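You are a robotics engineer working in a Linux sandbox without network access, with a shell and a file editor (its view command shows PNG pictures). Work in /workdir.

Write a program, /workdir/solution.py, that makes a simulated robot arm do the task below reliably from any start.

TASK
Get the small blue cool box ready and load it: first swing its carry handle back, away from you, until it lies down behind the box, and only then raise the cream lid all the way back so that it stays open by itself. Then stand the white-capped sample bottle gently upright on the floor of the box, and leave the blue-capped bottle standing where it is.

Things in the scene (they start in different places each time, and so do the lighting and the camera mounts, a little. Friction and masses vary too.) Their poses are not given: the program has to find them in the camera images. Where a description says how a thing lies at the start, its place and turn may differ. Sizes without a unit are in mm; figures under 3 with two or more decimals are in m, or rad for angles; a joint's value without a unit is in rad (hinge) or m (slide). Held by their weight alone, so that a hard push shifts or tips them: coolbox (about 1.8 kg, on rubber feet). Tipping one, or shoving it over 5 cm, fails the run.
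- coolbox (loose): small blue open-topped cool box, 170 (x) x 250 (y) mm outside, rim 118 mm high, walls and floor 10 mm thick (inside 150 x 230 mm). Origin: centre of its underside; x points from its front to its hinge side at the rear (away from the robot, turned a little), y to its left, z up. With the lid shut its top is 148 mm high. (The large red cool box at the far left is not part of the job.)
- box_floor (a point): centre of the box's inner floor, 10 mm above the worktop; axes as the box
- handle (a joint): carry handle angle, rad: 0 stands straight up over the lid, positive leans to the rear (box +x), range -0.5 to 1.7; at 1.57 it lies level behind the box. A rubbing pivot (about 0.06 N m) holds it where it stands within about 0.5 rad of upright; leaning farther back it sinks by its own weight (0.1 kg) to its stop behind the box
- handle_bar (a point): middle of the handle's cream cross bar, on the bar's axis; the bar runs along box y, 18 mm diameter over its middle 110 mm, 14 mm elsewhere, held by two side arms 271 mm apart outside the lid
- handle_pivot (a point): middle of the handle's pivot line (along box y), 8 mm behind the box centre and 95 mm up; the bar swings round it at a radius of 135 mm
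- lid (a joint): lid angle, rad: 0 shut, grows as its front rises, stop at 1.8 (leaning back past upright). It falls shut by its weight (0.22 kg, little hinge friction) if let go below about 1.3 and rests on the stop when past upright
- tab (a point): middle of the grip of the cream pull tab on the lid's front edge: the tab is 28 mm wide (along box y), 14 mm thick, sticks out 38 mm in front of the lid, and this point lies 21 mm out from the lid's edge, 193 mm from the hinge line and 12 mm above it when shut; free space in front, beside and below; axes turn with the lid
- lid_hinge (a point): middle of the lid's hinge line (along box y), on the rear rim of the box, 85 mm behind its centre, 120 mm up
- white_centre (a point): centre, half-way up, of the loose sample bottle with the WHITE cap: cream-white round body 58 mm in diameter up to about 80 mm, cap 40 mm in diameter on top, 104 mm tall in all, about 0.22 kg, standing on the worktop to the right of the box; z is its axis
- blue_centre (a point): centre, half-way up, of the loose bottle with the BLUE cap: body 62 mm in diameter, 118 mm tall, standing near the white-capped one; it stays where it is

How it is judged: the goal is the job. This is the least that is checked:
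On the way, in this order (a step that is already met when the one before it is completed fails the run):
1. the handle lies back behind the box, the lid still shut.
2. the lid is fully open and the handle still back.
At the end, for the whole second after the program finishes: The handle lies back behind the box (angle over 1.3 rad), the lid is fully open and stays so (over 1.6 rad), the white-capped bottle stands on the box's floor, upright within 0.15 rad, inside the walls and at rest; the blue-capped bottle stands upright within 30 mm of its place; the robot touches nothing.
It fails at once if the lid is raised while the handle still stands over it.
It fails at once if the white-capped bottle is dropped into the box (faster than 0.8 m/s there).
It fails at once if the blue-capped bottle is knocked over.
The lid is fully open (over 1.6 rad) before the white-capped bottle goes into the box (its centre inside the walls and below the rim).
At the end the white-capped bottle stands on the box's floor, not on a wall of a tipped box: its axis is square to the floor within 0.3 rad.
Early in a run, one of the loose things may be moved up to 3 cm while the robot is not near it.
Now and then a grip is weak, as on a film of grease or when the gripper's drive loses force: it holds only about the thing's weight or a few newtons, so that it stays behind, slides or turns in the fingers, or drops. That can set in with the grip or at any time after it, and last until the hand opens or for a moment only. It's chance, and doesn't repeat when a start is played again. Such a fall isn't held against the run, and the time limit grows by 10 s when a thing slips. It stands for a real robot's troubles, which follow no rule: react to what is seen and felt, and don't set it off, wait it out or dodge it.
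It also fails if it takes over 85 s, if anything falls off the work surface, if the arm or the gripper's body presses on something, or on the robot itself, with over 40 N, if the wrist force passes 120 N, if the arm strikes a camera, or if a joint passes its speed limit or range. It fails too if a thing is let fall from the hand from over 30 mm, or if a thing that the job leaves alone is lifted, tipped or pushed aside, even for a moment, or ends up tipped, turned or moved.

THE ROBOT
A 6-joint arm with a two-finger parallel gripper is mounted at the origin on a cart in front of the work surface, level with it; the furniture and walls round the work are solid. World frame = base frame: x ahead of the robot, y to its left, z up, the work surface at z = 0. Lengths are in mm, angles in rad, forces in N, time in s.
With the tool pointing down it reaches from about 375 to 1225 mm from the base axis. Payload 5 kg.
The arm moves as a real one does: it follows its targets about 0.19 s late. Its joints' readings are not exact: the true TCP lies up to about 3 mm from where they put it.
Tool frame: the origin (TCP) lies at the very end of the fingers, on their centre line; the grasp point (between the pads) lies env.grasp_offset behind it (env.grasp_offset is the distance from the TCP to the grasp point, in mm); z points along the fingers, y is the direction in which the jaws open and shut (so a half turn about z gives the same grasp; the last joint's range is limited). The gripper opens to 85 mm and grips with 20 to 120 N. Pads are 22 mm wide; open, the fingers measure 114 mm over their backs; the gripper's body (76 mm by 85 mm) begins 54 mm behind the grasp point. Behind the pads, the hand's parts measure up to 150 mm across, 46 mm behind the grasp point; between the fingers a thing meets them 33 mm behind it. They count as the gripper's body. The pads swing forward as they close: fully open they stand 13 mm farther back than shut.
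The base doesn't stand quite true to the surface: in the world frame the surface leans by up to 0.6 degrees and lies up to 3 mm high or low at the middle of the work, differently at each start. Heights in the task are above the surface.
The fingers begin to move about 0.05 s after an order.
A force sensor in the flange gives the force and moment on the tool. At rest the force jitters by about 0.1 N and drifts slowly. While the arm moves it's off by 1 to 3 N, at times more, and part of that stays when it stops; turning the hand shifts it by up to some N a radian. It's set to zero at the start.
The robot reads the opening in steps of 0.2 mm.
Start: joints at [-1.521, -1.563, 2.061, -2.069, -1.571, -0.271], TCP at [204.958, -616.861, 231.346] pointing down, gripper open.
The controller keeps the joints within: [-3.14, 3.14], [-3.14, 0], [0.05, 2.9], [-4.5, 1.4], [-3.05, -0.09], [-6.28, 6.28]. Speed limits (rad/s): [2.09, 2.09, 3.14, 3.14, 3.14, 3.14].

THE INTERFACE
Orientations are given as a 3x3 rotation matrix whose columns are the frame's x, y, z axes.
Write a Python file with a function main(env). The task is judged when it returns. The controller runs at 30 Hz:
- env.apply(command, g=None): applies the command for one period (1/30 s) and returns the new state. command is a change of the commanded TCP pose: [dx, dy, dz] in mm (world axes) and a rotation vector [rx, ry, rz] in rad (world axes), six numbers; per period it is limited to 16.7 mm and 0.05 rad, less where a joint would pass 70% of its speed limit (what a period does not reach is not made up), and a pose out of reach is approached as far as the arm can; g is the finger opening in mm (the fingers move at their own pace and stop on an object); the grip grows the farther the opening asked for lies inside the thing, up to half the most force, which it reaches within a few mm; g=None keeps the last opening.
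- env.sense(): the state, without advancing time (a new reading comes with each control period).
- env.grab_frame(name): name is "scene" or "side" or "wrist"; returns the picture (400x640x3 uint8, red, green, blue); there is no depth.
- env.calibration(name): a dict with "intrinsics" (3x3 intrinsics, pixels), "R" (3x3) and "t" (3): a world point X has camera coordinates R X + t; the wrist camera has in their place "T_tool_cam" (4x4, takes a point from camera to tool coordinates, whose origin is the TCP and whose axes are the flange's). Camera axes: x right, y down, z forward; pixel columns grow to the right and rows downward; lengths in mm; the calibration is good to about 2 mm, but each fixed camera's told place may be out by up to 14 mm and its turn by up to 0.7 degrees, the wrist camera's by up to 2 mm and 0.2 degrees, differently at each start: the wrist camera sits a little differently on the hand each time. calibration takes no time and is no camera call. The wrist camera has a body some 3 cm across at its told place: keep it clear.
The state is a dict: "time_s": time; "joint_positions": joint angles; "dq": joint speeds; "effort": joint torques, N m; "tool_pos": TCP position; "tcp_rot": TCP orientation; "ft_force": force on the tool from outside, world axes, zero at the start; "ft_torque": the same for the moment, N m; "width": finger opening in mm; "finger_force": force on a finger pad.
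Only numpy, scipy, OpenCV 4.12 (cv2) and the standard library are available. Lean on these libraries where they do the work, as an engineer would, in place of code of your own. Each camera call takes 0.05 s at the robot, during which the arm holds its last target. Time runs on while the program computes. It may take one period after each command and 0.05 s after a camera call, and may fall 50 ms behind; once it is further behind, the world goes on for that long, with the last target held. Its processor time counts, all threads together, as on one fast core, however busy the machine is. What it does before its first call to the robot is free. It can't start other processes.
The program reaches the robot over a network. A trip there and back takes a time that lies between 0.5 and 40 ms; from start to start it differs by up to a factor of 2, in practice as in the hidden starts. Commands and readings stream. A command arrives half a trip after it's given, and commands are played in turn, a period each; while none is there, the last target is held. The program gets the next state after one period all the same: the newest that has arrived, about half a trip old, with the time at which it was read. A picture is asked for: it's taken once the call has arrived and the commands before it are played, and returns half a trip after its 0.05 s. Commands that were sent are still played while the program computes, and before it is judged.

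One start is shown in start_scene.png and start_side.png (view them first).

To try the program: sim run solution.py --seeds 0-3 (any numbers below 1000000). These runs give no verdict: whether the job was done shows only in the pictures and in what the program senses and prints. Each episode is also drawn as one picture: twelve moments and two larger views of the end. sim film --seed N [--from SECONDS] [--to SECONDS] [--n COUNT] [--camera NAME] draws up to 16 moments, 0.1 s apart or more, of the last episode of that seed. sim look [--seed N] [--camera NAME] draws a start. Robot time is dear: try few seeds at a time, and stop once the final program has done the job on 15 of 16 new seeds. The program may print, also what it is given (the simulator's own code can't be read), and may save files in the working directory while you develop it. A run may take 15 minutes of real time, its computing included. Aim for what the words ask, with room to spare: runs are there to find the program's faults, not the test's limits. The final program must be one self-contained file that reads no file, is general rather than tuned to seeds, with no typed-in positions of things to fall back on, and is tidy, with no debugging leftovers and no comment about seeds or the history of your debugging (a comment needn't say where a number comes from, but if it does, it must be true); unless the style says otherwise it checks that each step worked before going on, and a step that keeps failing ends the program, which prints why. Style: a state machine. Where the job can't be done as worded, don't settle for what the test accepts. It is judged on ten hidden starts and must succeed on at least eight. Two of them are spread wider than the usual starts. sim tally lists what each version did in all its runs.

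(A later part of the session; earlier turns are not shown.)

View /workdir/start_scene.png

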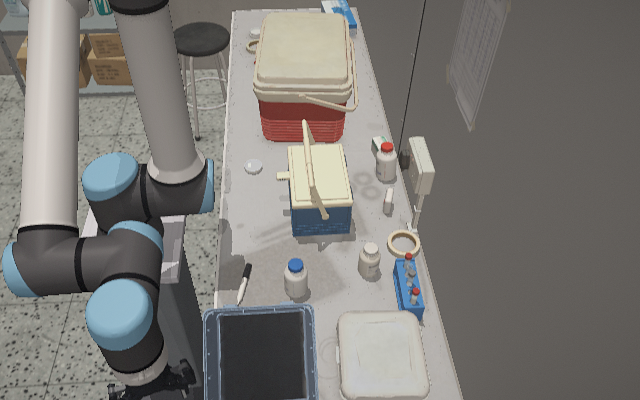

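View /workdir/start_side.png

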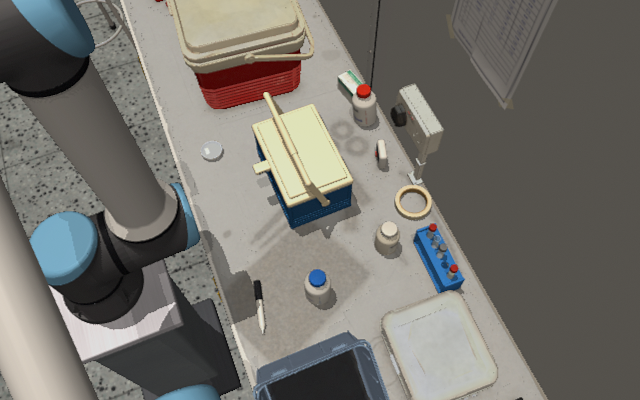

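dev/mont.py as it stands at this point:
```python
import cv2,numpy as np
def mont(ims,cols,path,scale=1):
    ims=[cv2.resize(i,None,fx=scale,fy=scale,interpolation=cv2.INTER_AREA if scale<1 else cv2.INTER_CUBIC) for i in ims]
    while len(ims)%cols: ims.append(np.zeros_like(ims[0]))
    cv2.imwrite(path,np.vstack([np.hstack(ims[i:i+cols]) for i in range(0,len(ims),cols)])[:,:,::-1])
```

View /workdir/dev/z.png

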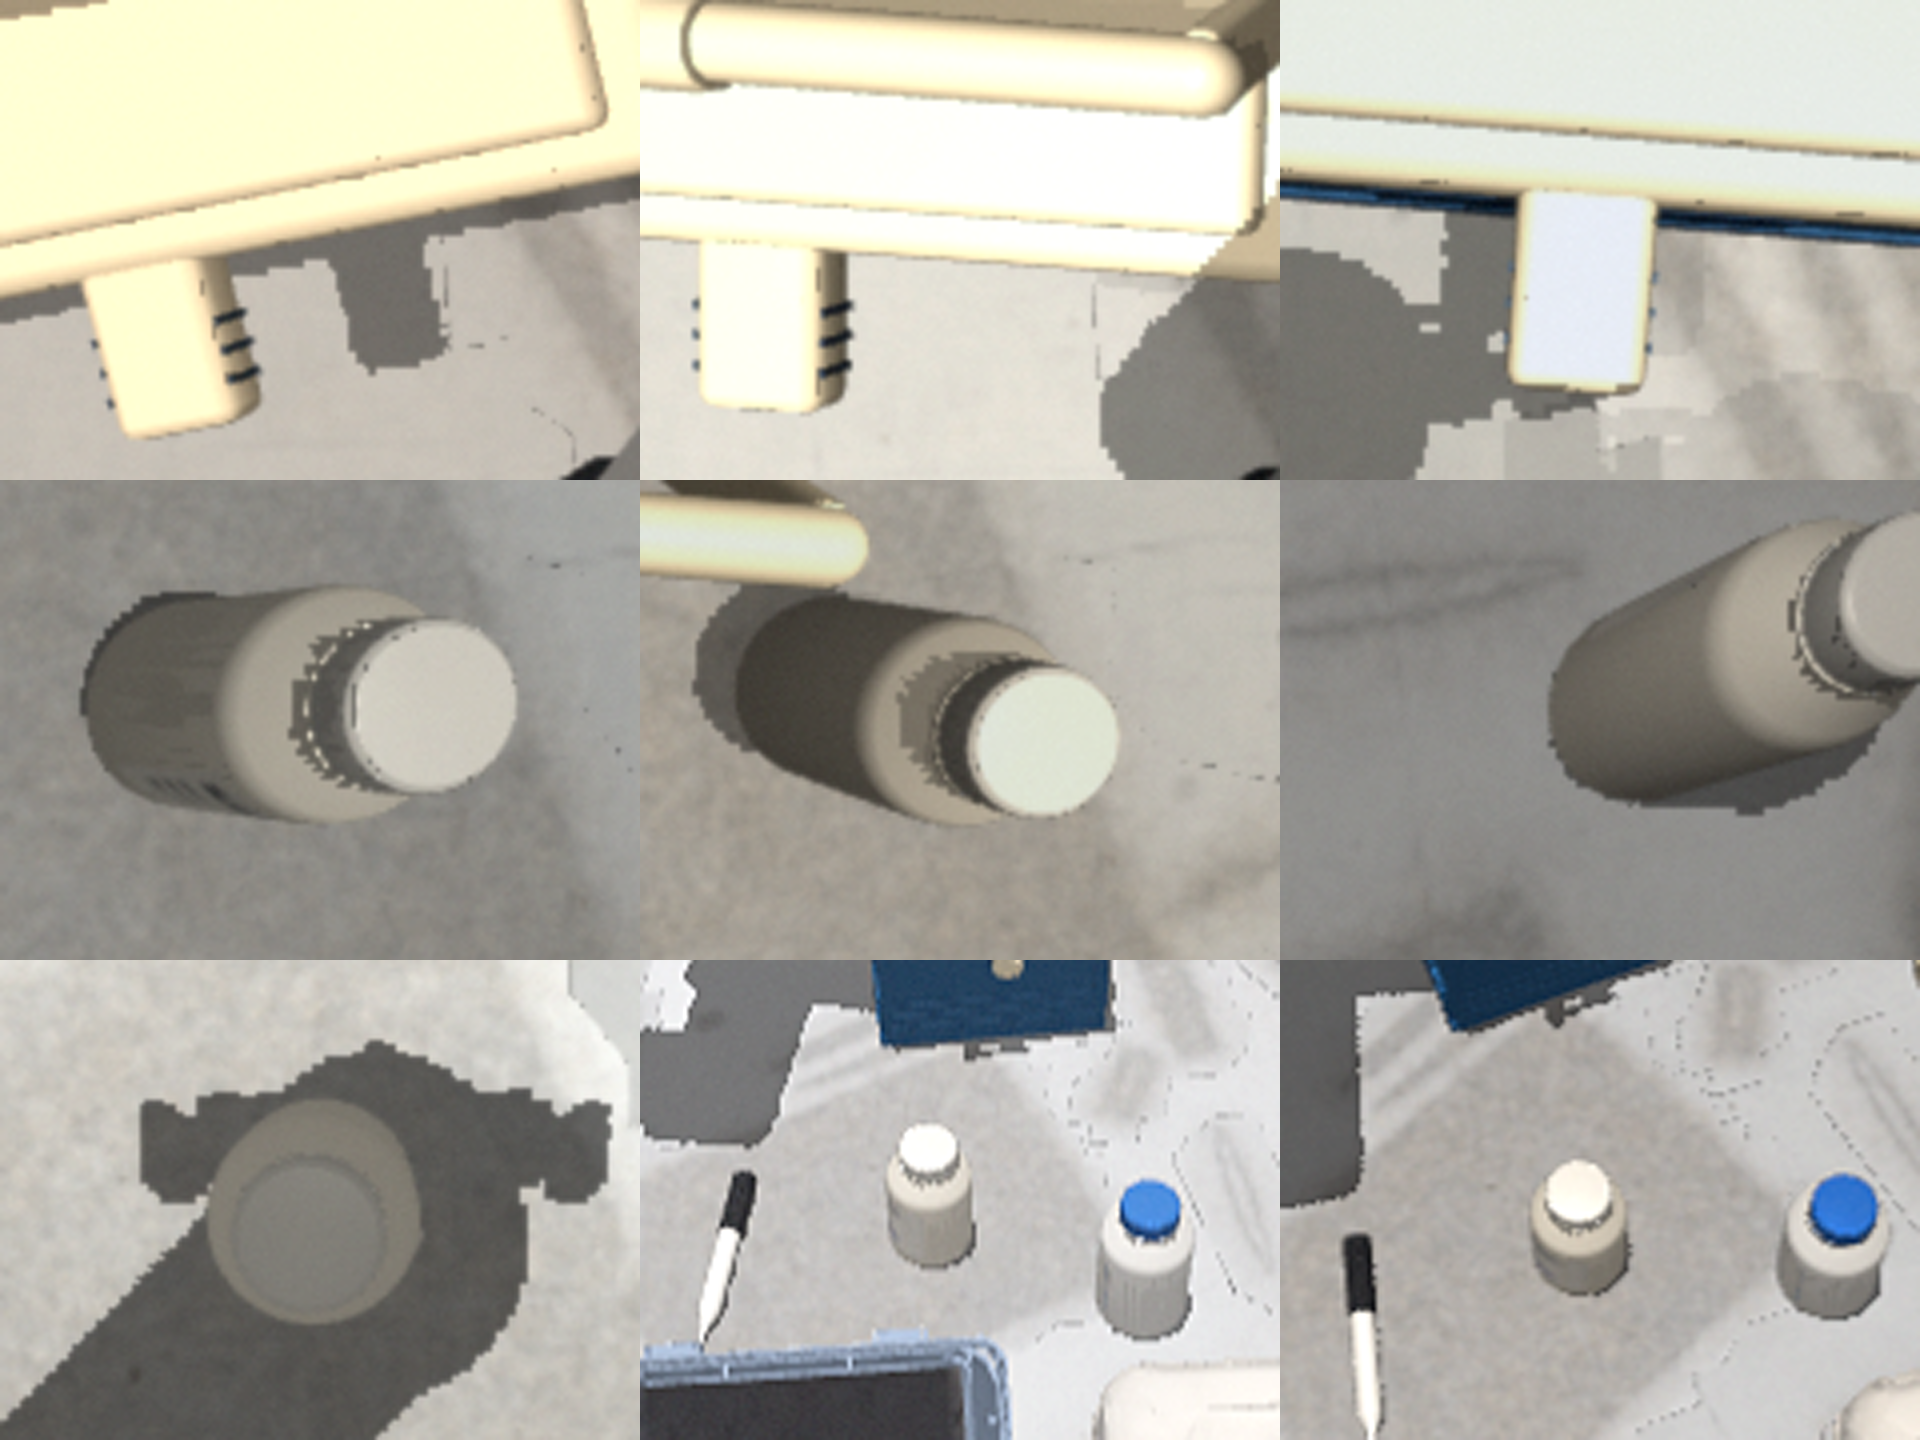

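```bash
cd /workdir/dev; cat > vis.py <<'E'
import cv2
import numpy as np
from scipy.optimize import minimize
from scipy.spatial.transform import Rotation

X, Y, Z = np.eye(3)

# ---------------------------------------------------------------- the things (mm, rad)
BOX_HALF = np.array([85.0, 125.0])
RIM_Z, FLOOR_Z, WALL = 118.0, 10.0, 10.0
HINGE = np.array([85.0, 0.0, 120.0])
TAB = np.array([-108.0, 0.0, 132.0])
TAB_WIDTH = 28.0
LID_HALF, LID_EDGE_Z, LID_STOP = np.array([87.0, 127.0]), 139.0, 1.8
PIVOT, HANDLE_RADIUS, HANDLE_HALF = np.array([8.0, 0.0, 95.0]), 135.0, 135.5
BOTTLE_R, SHOULDER_Z, CAP_R, CAP_Z, BOTTLE_H = 29.0, 75.0, 20.0, 88.0, 104.0
BLUE_H = 118.0


def turn(axis, angle):
    """Rotation matrix (or a stack of them) about a unit axis."""
    return Rotation.from_rotvec(np.multiply.outer(angle, axis)).as_matrix()


def unit(v):
    return v / (np.linalg.norm(v, axis=-1, keepdims=True) + 1e-9)


def grid(*axes):
    return np.stack(np.meshgrid(*axes, indexing="ij"), -1).reshape(-1, len(axes))


def span(centre, half, step):
    return centre + np.arange(-half, half + step / 2, step)


def place(poses, points, shift=True):
    """Box-frame points to the world, for one or many poses (x, y, z, yaw)."""
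    poses = np.asarray(poses, float)
    out = points @ np.swapaxes(turn(Z, poses[..., 3]), -1, -2)
    return out + poses[..., None, :3] if shift else out


def box_point(box, point):
    return box[:3] + turn(Z, box[3]) @ point


def lid_point(point, angle):
    """Where a point of the shut lid lies, in the box frame, at a lid angle."""
    return HINGE + (point - HINGE) @ np.swapaxes(turn(Y, angle), -1, -2)


def bar_point(angle):
    return PIVOT + turn(Y, angle) @ (HANDLE_RADIUS * Z)


# ---------------------------------------------------------------- pictures
class View:
    """A picture with its camera pose, reduced to maps that hardly depend on the lighting."""

    def __init__(self, image, intrinsics, rot, trans):
        self.image = image
        self.matrix = (intrinsics @ np.c_[rot, trans]).astype(np.float32)
        self.centre = -rot.T @ trans
        log = np.log(cv2.GaussianBlur(image.astype(np.float32), (0, 0), 0.7) + 12.0)
        self.light = log.mean(2)
        self.warmth = (log[..., 0] + log[..., 1]) / 2 - log[..., 2]
        self.blue = ((log[..., 2] - log[..., 0] > 0.55) & (self.warmth < -0.25)).astype(np.float32)
        jxx = jxy = jyy = 0.0
        for channel in (self.light, 3.0 * self.warmth):
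            gx, gy = (cv2.Sobel(channel, cv2.CV_32F, *d, scale=0.125) for d in ((1, 0), (0, 1)))
            jxx, jxy, jyy = jxx + gx * gx, jxy + gx * gy, jyy + gy * gy
        # Edge direction as a double-angle vector, scaled by the contrast round about.
        level = cv2.GaussianBlur(jxx + jyy, (0, 0), 2.0) + 0.015 ** 2
        self.sharp = np.dstack([jyy - jxx, -2 * jxy]) / np.sqrt(2 * level * (jxx + jyy + level))[..., None]
        self.soft = 1.5 * cv2.GaussianBlur(self.sharp, (0, 0), 1.8)

    def project(self, points):
        h = points.astype(np.float32) @ self.matrix[:, :3].T + self.matrix[:, 3]
        return h[..., :2] / np.maximum(h[..., 2:], 1.0)

    @staticmethod
    def _lookup(layer, pixels):
        flat = pixels.reshape(-1, pixels.shape[-2], 2)
        parts = [cv2.remap(layer, flat[i:i + 30000], None, cv2.INTER_LINEAR)
                 for i in range(0, len(flat), 30000)]
        return np.concatenate(parts).reshape(pixels.shape[:-1] + layer.shape[2:])

    def sample(self, layer, points):
        return self._lookup(layer, self.project(points))

    def edges(self, points, tangents, soft=False):
        """Per point, how well the picture shows an edge there along the tangent (about 0 to 1)."""
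        pixels = self.project(points)
        d = self.project(points + tangents) - pixels
        u, v = d[..., 0], d[..., 1]
        field = self._lookup(self.soft if soft else self.sharp, pixels)
        return (field[..., 0] * (u * u - v * v) + field[..., 1] * 2 * u * v) / (u * u + v * v + 1e-6)


def segments(ends, step):
    """Points and tangents along straight edges."""
    points, tangents = [], []
    for a, b in np.asarray(ends, float):
        n = max(2, round(np.linalg.norm(b - a) / step))
        points.append(a + np.outer((np.arange(n) + 0.5) / n, b - a))
        tangents.append(np.tile(unit(b - a), (n, 1)))
    return np.vstack(points), np.vstack(tangents)


def rectangle(half, z, corner=6.0):
    a, b = half
    return ([[(s * a, corner - b, z), (s * a, b - corner, z)] for s in (-1, 1)]
            + [[(corner - a, s * b, z), (a - corner, s * b, z)] for s in (-1, 1)])


def lid_outline(step):
    tip, side, z = TAB[0] - 17.0, TAB_WIDTH / 2, TAB[2] + 4.0
    tab = [[(tip + 3, s * side, z), (-LID_HALF[0] - 3, s * side, z)] for s in (-1, 1)]
    tab.append([(tip, 3 - side, z), (tip, side - 3, z)])
    plate, tab = segments(rectangle(LID_HALF, LID_EDGE_Z), step), segments(tab, step / 3)
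    return np.vstack([plate[0], tab[0]]), np.vstack([plate[1], tab[1]])


def polish(score, start, steps):
    """Climb to the nearest peak of a score; returns the parameters and the score there."""
    steps = np.asarray(steps, float)
    simplex = np.vstack([np.zeros(len(steps)), np.eye(len(steps))])
    fit = minimize(lambda d: -score(start + d * steps), simplex[0], method="Nelder-Mead",
                   options=dict(initial_simplex=simplex, xatol=0.05, fatol=1e-3, maxfev=160))
    return start + fit.x * steps, -fit.fun


def find_box(views):
    """Rough box pose from the fixed cameras: a blue right wall with no blue round it."""
    y = -BOX_HALF[1]
    wall = grid(np.linspace(-70, 70, 4), [y], [20, 55, 90])
    around = np.vstack([grid([-60, 0, 60], [y - 35], [0]), grid([-60, 0, 60], [-100, 0, 100], [148]),
                        grid([-125, 110], [y], [25, 70])])
    poses = grid(np.arange(300, 800, 15.0), np.arange(-300, 400, 15.0), [0], span(0, 0.6, 0.2))
    wall, around = place(poses, wall), place(poses, around)
    score = np.mean([v.sample(v.blue, wall).mean(1) - 1.5 * v.sample(v.blue, around).mean(1) for v in views], 0)
    best = score > score.max() - 0.05
    return poses[best].mean(0), score.max()


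def fit_box(view, outline, guess, reach, swing):
    """Box pose that lays an outline (a function of the sample step) on the picture's edges."""
    def score(poses, model, soft):
        return view.edges(place(poses, model[0]), place(poses, model[1], False), soft).mean(-1)

    poses = grid(span(guess[0], reach, 4.0), span(guess[1], reach, 4.0), [guess[2]], span(guess[3], swing, 0.03))
    rough = score(poses, outline(24.0), True)
    model, fits = outline(6.0), []
    for _ in range(3):
        start = poses[rough.argmax()]
        rough[np.abs((poses - start) * [1, 1, 1, 100]).max(1) < 7] = -1
        start, _ = polish(lambda p: score(p, model, True), start, [2, 2, 2, 0.015])
        fits.append(polish(lambda p: score(p, model, False), start, [1, 1, 2, 0.005]))
    return max(fits, key=lambda fit: fit[1])


def handle_outline(view, box, angles):
    """Both silhouette lines of the handle's bar, for each angle."""
    along = np.linspace(-130, 130, 40)
    radius = np.where(np.abs(along) < 55, 9.0, 7.0)[:, None]
    axis = place(box, bar_point(angles)[:, None] + np.outer(along, Y))
    tangent = turn(Z, box[3]) @ Y
    out = radius * unit(np.cross(axis - view.centre, tangent))
    return np.concatenate([axis + out, axis - out], 1), tangent


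def fit_handle(view, box):
    angles = np.arange(-0.55, 1.75, 0.008)
    fit = view.edges(*handle_outline(view, box, angles))
    fit = fit.reshape(len(angles), 2, -1).mean(2).min(1)
    return angles[fit.argmax()], fit.max()


def bottle_outline(view, bases, axes, n):
    """The bottle's visible contours, for base centres and axes of shape (..., 3)."""
    bases, axes = bases[..., None, :], axes[..., None, :]
    sight = view.centre - bases
    near = unit(sight - (sight * axes).sum(-1, keepdims=True) * axes + 1e-3 * X)
    side = np.cross(axes, near)
    points, tangents = [], []
    for radius, height, first, last, count in ((CAP_R - 0.5, BOTTLE_H - 1, -np.pi, np.pi, 2 * n),
                                               (BOTTLE_R, SHOULDER_Z, -2.2, 2.2, n),
                                               (BOTTLE_R, 2.0, -1.2, 1.2, n // 2)):
        a = (first + (last - first) * (np.arange(count) + 0.5) / count)[:, None]
        points.append(bases + height * axes + radius * (np.cos(a) * near + np.sin(a) * side))
        tangents.append(np.cos(a) * side - np.sin(a) * near)
    for sign in (-1, 1):
        heights = np.linspace(8, SHOULDER_Z - 6, n // 2)[:, None]
        points.append(bases + heights * axes + sign * BOTTLE_R * side)
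        tangents.append(axes + 0 * heights)
    return np.concatenate(points, -2), np.concatenate(tangents, -2)
E
cat > t1.py <<'E'
import pickle,glob,time
from vis import *
from mont import *
np.set_printoptions(precision=3,suppress=True)
def mk(d,i):
    n,im,s=d['shots'][i][:3];c=d['cal'][n]
    if n!='wrist': return View(im,c['intrinsics'],c['R'],c['t'])
    T=np.eye(4);T[:3,:3]=s['tcp_rot'];T[:3,3]=s['tool_pos'];T=np.linalg.inv(T@c['T_tool_cam'])
    return View(im,c['intrinsics'],T[:3,:3],T[:3,3])
def draw(im,v,P,c=(255,0,0)):
    for p in v.project(P.reshape(-1,3)): cv2.circle(im,tuple(np.round(p*8).astype(int)),6,c,-1,cv2.LINE_AA,3)
D=[pickle.load(open(f,'rb')) for f in sorted(glob.glob('d/a*.pkl'))]
if __name__=='__main__':
  ims=[]
  for d in D:
    t=time.time();b,s=find_box([mk(d,0),mk(d,1)]);print('coarse',b,s,time.time()-t)
    for i in (3,6,2):
        t=time.time();v=mk(d,i);f,s=fit_box(v,lid_outline,b,48,0.3);h=fit_handle(v,f);print('  ',f,round(s,2),np.array(h),round(time.time()-t,2))
        if i==3:
            im=v.image.copy();draw(im,v,place(f,lid_outline(6)[0]));draw(im,v,handle_outline(v,f,np.array([h[0]]))[0],(0,255,0));ims.append(im)
  mont(ims,3,'m.png')
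E
OMP_NUM_THREADS=1 python3 t1.py
```

View /workdir/dev/m.png

```text
coarse [540. 105.   0.   0.] 0.9583334 0.04363274574279785
   [529.211 111.121  -3.11    0.048] 0.64 [-0.294  0.603] 0.09
   [529.767 111.473  -1.38    0.049] 0.5 [-0.294  0.594] 0.08
   [527.424 105.088  -4.402   0.046] 0.28 [-0.206  0.051] 0.08
coarse [547.5 112.5   0.   -0.2] 0.87288415 0.03823709487915039
   [544.638 124.9    -2.041  -0.151] 0.66 [0.074 0.553] 0.08
   [545.122 124.464   0.507  -0.151] 0.51 [0.066 0.165] 0.08
   [542.073 117.613  -3.726  -0.152] 0.24 [0.522 0.072] 0.08
coarse [570.   60.    0.    0.2] 0.9513346 0.03780555725097656
   [562.75   65.13   -2.237   0.194] 0.71 [-0.118  0.489] 0.07
   [563.646  66.096  -0.901   0.195] 0.51 [-0.214  0.234] 0.07
   [560.589  67.577  -2.475   0.186] 0.36 [-0.118  0.148] 0.08
coarse [ 755.  -135.     0.    -0.2] 0.42858887 0.03827810287475586
   [ 768.481 -117.348  -44.339   -0.087] 0.17 [-0.55  0.  ] 0.09
   [ 699.549 -111.583  -10.013    0.183] 0.06 [-0.55  0.  ] 0.09
   [ 708.531 -133.184   34.709   -0.356] 0.12 [-0.478  0.006] 0.08
coarse [585.    48.75   0.    -0.15] 0.8636881 0.03650999069213867
   [578.768  45.517  -4.511  -0.078] 0.63 [-0.318  0.388] 0.08
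   [578.106  47.336  -1.284  -0.072] 0.37 [-0.302  0.515] 0.08
   [577.295  51.329  -5.502  -0.073] 0.38 [-0.246  0.145] 0.08
coarse [565.    135.      0.     -0.067] 0.45833334 0.039609432220458984
   [552.768 119.521   0.989  -0.034] 0.65 [0.362 0.587] 0.07
   [553.623 118.763   4.471  -0.035] 0.49 [0.002 0.   ] 0.08
   [550.607 112.138   0.462  -0.04 ] 0.24 [0.354 0.047] 0.08
```

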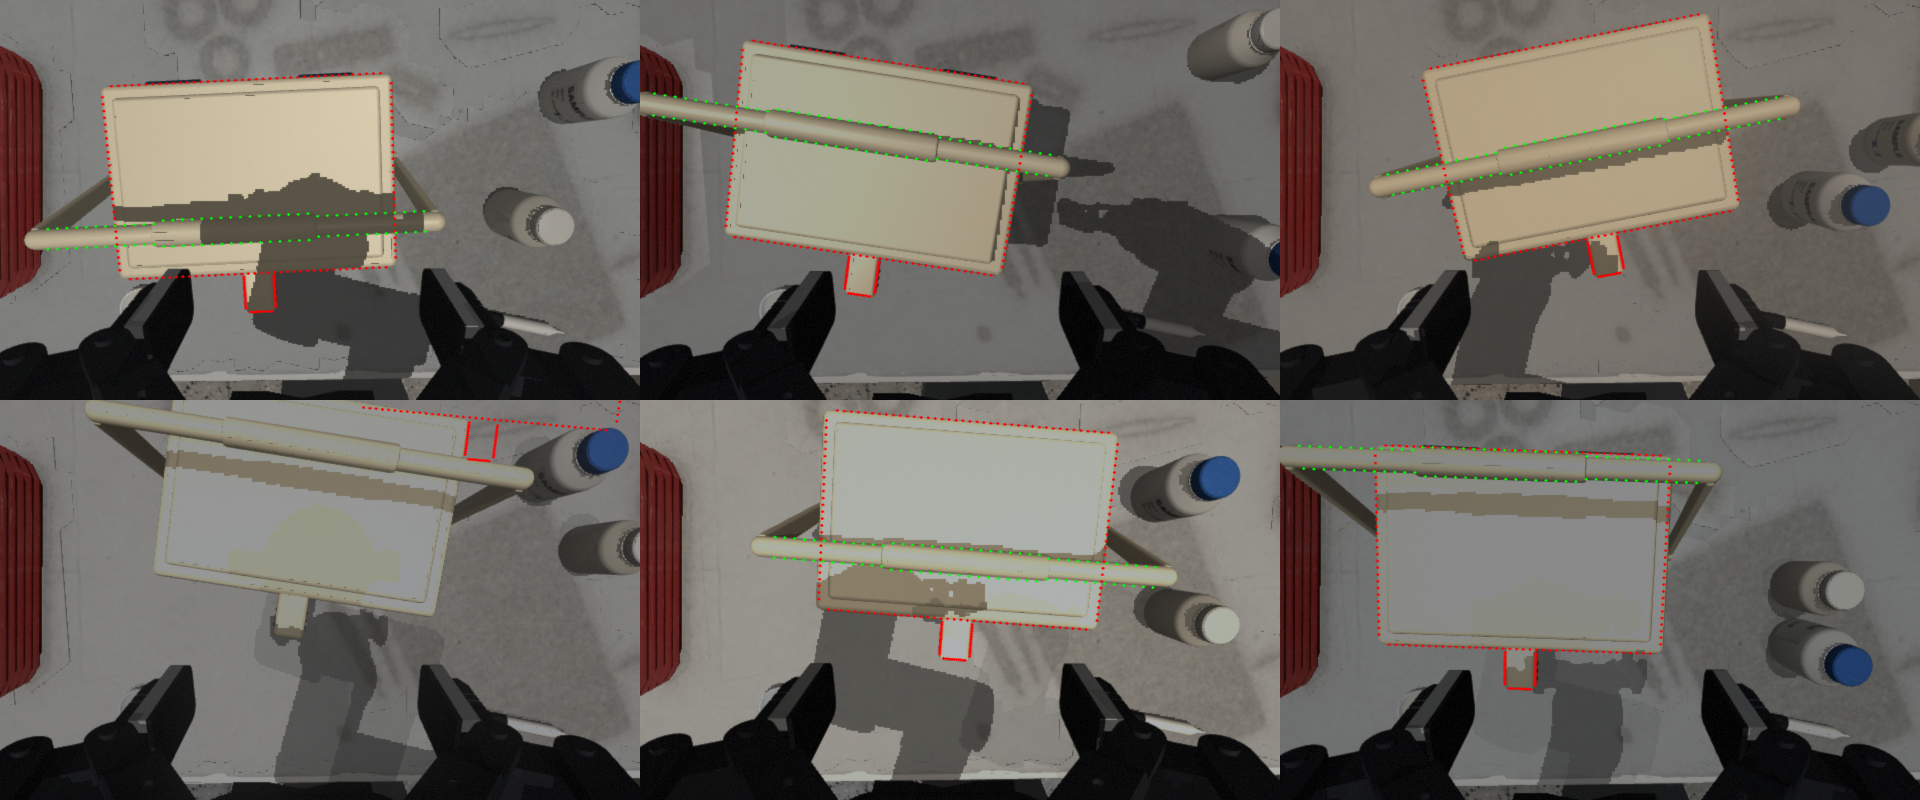

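```bash
cd /workdir/dev; cat > t2.py <<'E'
from t1 import *
import vis
B=[[529,111,0,.05],[545,125,0,-.15],[563,65,0,.19],[600,80,0,-.15],[578,46,0,-.08],[553,119,0,-.03]]
for d,b in zip(D,B):
    b=np.array(b,float);V=[mk(d,3),mk(d,6)]
    b,s=fit_box(V[0],lid_outline,b,48,.3)
    for i in (0,1):
        v=mk(d,i);P=place(b,grid(np.linspace(-50,50,5),[-125],[40,60]));print(np.median(v.sample(v.image,P),0),end=' ')
    def sc(p):
        m=segments(rectangle(p[4:6],139),6);return np.mean([v.edges(place(p[:4],m[0]),place(p[:4],m[1],False)).mean() for v in V])
    p=np.r_[b,87,127]
    for k in range(4): p,s=polish(sc,p,[1,1,2,.005,1,1])
    print(p,s)
E
python3 t2.py
```

```text
[27.5 50.5 72. ] [16. 35. 53.] [529.346 111.512  -2.793   0.047  86.555 127.5  ] 0.5734899044036865
[32.5 58.  84. ] [18. 42. 63.] [544.561 124.338   0.24   -0.152  86.224 127.041] 0.6062406897544861
[37.5 68.  92. ] [20.  46.5 67. ] [562.897  65.507  -1.447   0.194  86.212 127.237] 0.5870755314826965
[70.5 81.  93. ] [43.  51.  60.5] [598.909  60.52    3.514  -0.154  85.522 125.831] 0.39454737305641174
[31.5 58.5 76. ] [25.  53.5 77.5] [578.714  45.465  -6.197  -0.077  87.641 127.465] 0.46804025769233704
[ 71.5  87.  109. ] [15.5 39.5 64.5] [552.782 118.242   4.687  -0.037  85.893 126.86 ] 0.5700978636741638
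```

```bash
cd /workdir/dev; python3 - <<'E'
s=open('vis.py').read()
s=s.replace("np.array([87.0, 127.0])","np.array([86.3, 127.0])")
s=s.replace("""        self.blue = ((log[..., 2] - log[..., 0] > 0.55) & (self.warmth < -0.25)).astype(np.float32)
""","""        self.tint = log[..., 2] - log[..., 0]  # bluer than the rest of the picture: above 0; redder: below
        self.tint -= np.median(self.tint[::8, ::8])
""")
a=s.index("def find_box");b=s.index("def fit_box")
s=s[:a]+'''def peaks(candidates, scores, count, apart):
    """The best few candidates whose places lie some way apart."""
    scores = scores.copy()
    for _ in range(count):
        best = candidates[scores.argmax()]
        scores[np.linalg.norm(candidates[:, :2] - best[:2], axis=1) < apart] = -np.inf
        yield best


def find_box(views):
    """Rough box pose from the fixed cameras: a blue right wall with a lid's outline above it."""
    y = -BOX_HALF[1]
    wall = grid(np.linspace(-70, 70, 4), [y], [20, 55, 90])
    around = np.vstack([grid([-60, 0, 60], [y - 35], [0]), grid([-60, 0, 60], [-100, 0, 100], [148]),
                        grid([-125, 110], [y], [25, 70])])
    poses = grid(np.arange(300, 800, 15.0), np.arange(-300, 400, 15.0), [0], span(0, 0.6, 0.2))
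    wall, around = place(poses, wall), place(poses, around)
    score = 0.0
    for view in views:
        blue = np.clip((view.tint - 0.05) / 0.2, 0, 1)
        score = score + view.sample(blue, wall).mean(1) - 1.5 * view.sample(blue, around).mean(1)
    fits = [fit_box(view, lid_outline, guess, 32, 0.24, level=True)
            for guess in peaks(poses, score, 2, 80) for view in views]
    return max(fits, key=lambda fit: fit[1])


'''+s[b:]
s=s.replace("def fit_box(view, outline, guess, reach, swing):","def fit_box(view, outline, guess, reach, swing, level=False):")
s=s.replace('''    for _ in range(3):
        start = poses[rough.argmax()]
        rough[np.abs((poses - start) * [1, 1, 1, 100]).max(1) < 7] = -1
        start, _ = polish(lambda p: score(p, model, True), start, [2, 2, 2, 0.015])
        fits.append(polish(lambda p: score(p, model, False), start, [1, 1, 2, 0.005]))
''','''    rise = 0 if level else 2
    for start in peaks(poses, rough, 3, 7):
        start, _ = polish(lambda p: score(p, model, True), start, [2, 2, rise, 0.015])
        fits.append(polish(lambda p: score(p, model, False), start, [1, 1, rise, 0.005]))
''')
s+='''

def bottle_score(view, bases, axes, n, soft):
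    """How well a white-capped bottle explains the edges; a blue or red cap is marked down."""
    fit = view.edges(*bottle_outline(view, bases, axes, n), soft).mean(-1)
    tint = view.sample(view.tint, (bases + (BOTTLE_H - 4) * axes)[..., None, :])[..., 0]
    return fit - np.clip(np.abs(tint) - 0.3, 0, 0.5)


def fit_standing(view, bases):
    """The standing white-capped bottle's base, from among candidate places."""
    rough = bottle_score(view, bases, np.broadcast_to(Z, bases.shape), 8, True)
    fits = []
    for start in peaks(bases, rough, 4, 12):
        start, _ = polish(lambda p: bottle_score(view, p, Z, 20, True), start, [2, 2, 0])
        fits.append(polish(lambda p: bottle_score(view, p, Z, 20, False), start, [1, 1, 0]))
    print([(f[0].round(), round(float(f[1]),2)) for f in fits])
    return max(fits, key=lambda fit: fit[1])
'''
open('vis.py','w').write(s)
E
cat > t3.py <<'E'
from t1 import *
ims=[]
for d in D:
    t=time.time();b,s=find_box([mk(d,0),mk(d,1)]);print('coarse',b,s,time.time()-t)
    b,s=fit_box(mk(d,3),lid_outline,b,48,0.12);print(b,s)
    for i in (2,3,1):
        t=time.time();v=mk(d,i);bases=place(b,grid(span(0,240,4),span(-320,170,4),[0]));p,s=fit_standing(v,bases);print('  ',p,s,time.time()-t)
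        if i==2:
            im=v.image.copy();draw(im,v,bottle_outline(v,p,Z,20)[0]);ims.append(im[:300,200:500])
        if i==3 and d is D[0] or i==3 and d is D[4]:
            im=v.image.copy();draw(im,v,bottle_outline(v,p,Z,20)[0]);ims.append(im[50:350,340:640])
mont(ims,4,'m.png',1.6)
E
OMP_NUM_THREADS=1 python3 t3.py
```

View /workdir/dev/m.png

```text
coarse [535.59   96.887   0.      0.023] 0.6383678913116455 0.22427940368652344
[529.419 110.874  -1.812   0.048] 0.7101251482963562
[(array([ 499., -188.,   -2.]), 0.48), (array([ 499., -188.,   -2.]), 0.48), (array([ 499., -188.,   -2.]), 0.48), (array([ 499., -188.,   -2.]), 0.48)]
   [ 498.852 -187.971   -1.812] 0.4830814003944397 0.11993980407714844
[(array([ 480., -186.,   -2.]), 0.62), (array([ 614., -223.,   -2.]), 0.23), (array([ 480., -186.,   -2.]), 0.62), (array([ 622., -262.,   -2.]), 0.19)]
   [ 480.171 -186.251   -1.812] 0.6249419450759888 0.10861873626708984
[(array([ 503., -195.,   -2.]), 0.64), (array([ 496., -216.,   -2.]), 0.31), (array([ 784., -123.,   -2.]), 0.25), (array([ 310., -256.,   -2.]), 0.22)]
   [ 503.432 -195.31    -1.812] 0.6437462568283081 0.09784579277038574
coarse [549.953 113.624   0.     -0.159] 0.605240523815155 0.2102217674255371
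[544.591 124.096  -0.18   -0.152] 0.7436175346374512
[(array([ 669., -255.,   -0.]), 0.58), (array([ 653., -251.,   -0.]), 0.27), (array([ 437., -356.,   -0.]), 0.2), (array([385., -46.,  -0.]), 0.17)]
   [ 668.98  -254.977   -0.18 ] 0.5826771855354309 0.0978994369506836
[(array([ 671., -254.,   -0.]), 0.49), (array([ 447., -282.,   -0.]), 0.28), (array([579., -36.,  -0.]), 0.23), (array([ 670., -254.,   -0.]), 0.49)]
   [ 670.564 -254.236   -0.18 ] 0.4936531186103821 0.10399103164672852
[(array([ 683., -243.,   -0.]), 0.69), (array([ 455., -287.,   -0.]), 0.32), (array([ 683., -243.,   -0.]), 0.69), (array([ 320., -233.,   -0.]), 0.2)]
   [ 682.796 -242.767   -0.18 ] 0.6871494054794312 0.09919929504394531
coarse [562.743  48.576   0.      0.164] 0.616347074508667 0.20490336418151855
[562.837  65.109  -1.101   0.194] 0.7809844613075256
[(array([ 576., -285.,   -1.]), 0.55), (array([ 568., -273.,   -1.]), 0.26), (array([ 576., -285.,   -1.]), 0.55), (array([ 576., -285.,   -1.]), 0.55)]
   [ 575.55  -285.041   -1.101] 0.5465940833091736 0.10521197319030762
[(array([ 569., -306.,   -1.]), 0.25), (array([ 505., -186.,   -1.]), 0.21), (array([ 569., -269.,   -1.]), 0.17), (array([ 561., -254.,   -1.]), 0.18)]
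   [ 568.911 -305.676   -1.101] 0.253448486328125 0.10832500457763672
[(array([ 573., -297.,   -1.]), 0.7), (array([ 573., -297.,   -1.]), 0.7), (array([ 776., -127.,   -1.]), 0.25), (array([ 776., -126.,   -1.]), 0.24)]
   [ 573.269 -296.67    -1.101] 0.696707010269165 0.10715985298156738
coarse [590.155  56.979   0.     -0.165] 0.6074669361114502 0.20201587677001953
[599.368  60.245   0.541  -0.154] 0.5929944515228271
[(array([ 566., -290.,    1.]), 0.58), (array([ 566., -290.,    1.]), 0.58), (array([ 627., -214.,    1.]), 0.26), (array([ 559., -299.,    1.]), 0.21)]
   [ 565.709 -289.736    0.541] 0.5803639888763428 0.10177159309387207
[(array([ 559., -275.,    1.]), 0.45), (array([ 559., -266.,    1.]), 0.39), (array([ 638., -190.,    1.]), 0.22), (array([ 560., -240.,    1.]), 0.15)]
   [ 558.959 -274.545    0.541] 0.45271632075309753 0.10304975509643555
[(array([ 555., -294.,    1.]), 0.67), (array([ 555., -294.,    1.]), 0.67), (array([ 555., -294.,    1.]), 0.67), (array([ 770., -118.,    1.]), 0.25)]
   [ 554.707 -293.801    0.541] 0.6673693656921387 0.10067033767700195
coarse [571.139  38.895   0.     -0.082] 0.5457041263580322 0.2079164981842041
[578.376  46.646  -0.964  -0.074] 0.6754026412963867
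[(array([ 479., -213.,   -1.]), 0.5), (array([ 479., -213.,   -1.]), 0.5), (array([ 607., -397.,   -1.]), 0.17), (array([ 548., -435.,   -1.]), 0.14)]
   [ 479.203 -212.503   -0.964] 0.5014668703079224 0.09843158721923828
[(array([ 481., -211.,   -1.]), 0.61), (array([ 481., -211.,   -1.]), 0.61), (array([ 615., -167.,   -1.]), 0.23), (array([ 496., -153.,   -1.]), 0.23)]
   [ 481.367 -211.385   -0.964] 0.61478590965271 0.10407018661499023
[(array([ 453., -195.,   -1.]), 0.65), (array([ 453., -195.,   -1.]), 0.65), (array([ 453., -195.,   -1.]), 0.65), (array([ 604., -208.,   -1.]), 0.27)]
   [ 452.929 -195.447   -0.964] 0.6531012654304504 0.10497546195983887
coarse [554.575 134.011   0.     -0.042] 0.60066819190979 0.1928868293762207
[552.817 118.116   3.836  -0.037] 0.7118653655052185
[(array([ 532., -182.,    4.]), 0.43), (array([ 532., -182.,    4.]), 0.43), (array([ 532., -182.,    4.]), 0.43), (array([378., -57.,   4.]), 0.17)]
   [ 532.272 -181.92     3.836] 0.42691850662231445 0.10670876502990723
[(array([ 516., -190.,    4.]), 0.63), (array([ 453., -171.,    4.]), 0.24), (array([ 516., -190.,    4.]), 0.63), (array([ 516., -165.,    4.]), 0.19)]
   [ 515.778 -189.99     3.836] 0.6315053701400757 0.10660052299499512
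[(array([ 542., -172.,    4.]), 0.65), (array([ 542., -172.,    4.]), 0.65), (array([ 792., -108.,    4.]), 0.23), (array([ 542., -172.,    4.]), 0.65)]
   [ 542.012 -172.141    3.836] 0.6466068029403687 0.1055908203125
```

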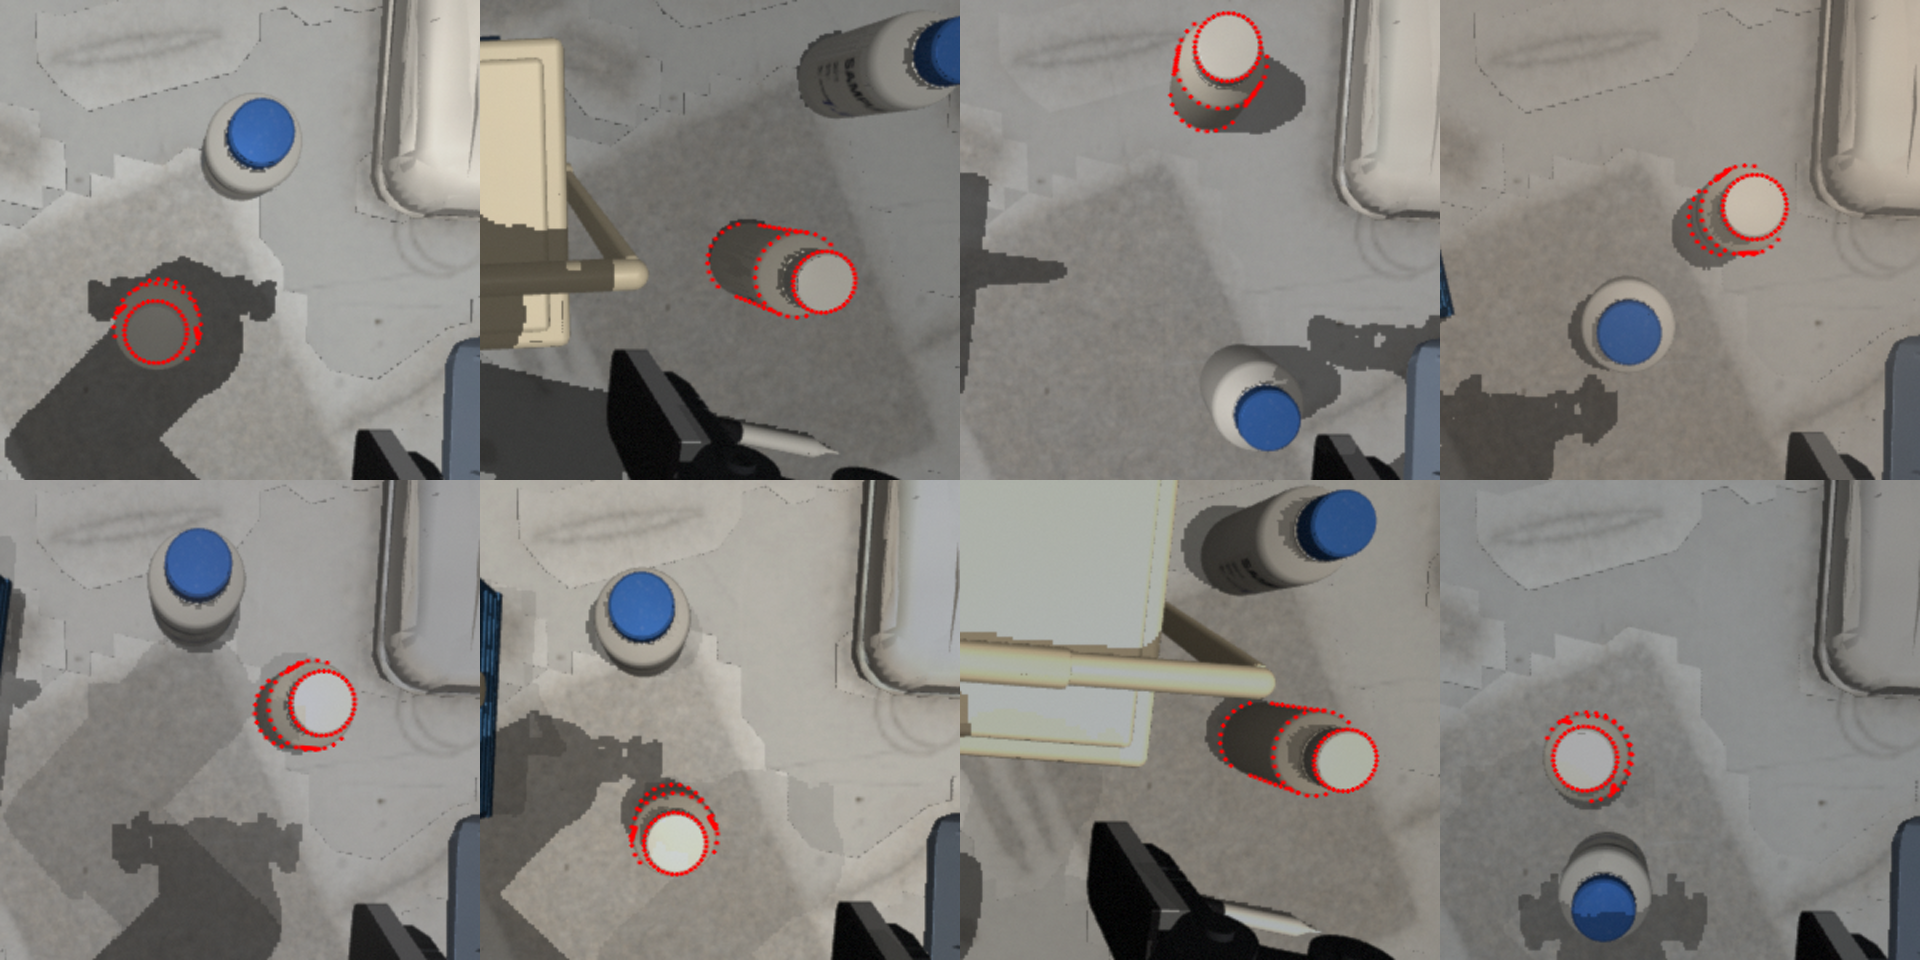

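```bash
cd /workdir/dev; cat > t4.py <<'E'
from t1 import *
cal={'scene':(np.array([[529.9024,0,311.4781],[0,529.9024,198.9571],[0,0,1]]),np.array([[ 0.9922, -0.1217, -0.0269],[-0.1074, -0.7248, -0.6805],[ 0.0634,  0.6781, -0.7322]]),np.array([-527.7668,  124.7758, 1582.2548])),
'side':(np.array([[558.1176,0,322.793],[0,558.1176,197.7582],[0,0,1]]),np.array([[ 0.9239, -0.382 , -0.0222],[-0.3457, -0.8083, -0.4766],[ 0.1641,  0.448 , -0.8789]]),np.array([-511.5403,  207.2495, 1380.7161]))}
ims=[]
# rectify both fixed pictures on to vertical planes x=const, after correcting them with the wrist-camera box fit
d=D[2]
b=fit_box(mk(d,3),lid_outline,find_box([mk(d,0),mk(d,1)])[0],48,.12)[0]
V=[mk(d,0),mk(d,1)];off=[fit_box(v,lid_outline,b,40,.1,True)[0][:3]-b[:3] for v in V];print(off)
for x in (830,850,870):
    P=grid([x],np.arange(500,-300,-1.5),np.arange(700,-50,-1.5)).reshape(534,500,3).transpose(1,0,2)
    g=[v.sample(v.image,P+o).mean(2) for v,o in zip(V,off)]
    ims.append(np.clip(np.dstack([g[0],g[1],g[1]])*1.6,0,255).astype('uint8'))
mont(ims,3,'m.png',1.2)
mont([V[0].image[100:260,340:500],V[1].image[50:210,340:500]],2,'z.png',5)
E
python3 t4.py
```

View /workdir/dev/m.png

View /workdir/dev/z.png

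```text
[array([4.842, 1.086, 0.   ]), array([  0.063, -15.591,   0.   ])]
```

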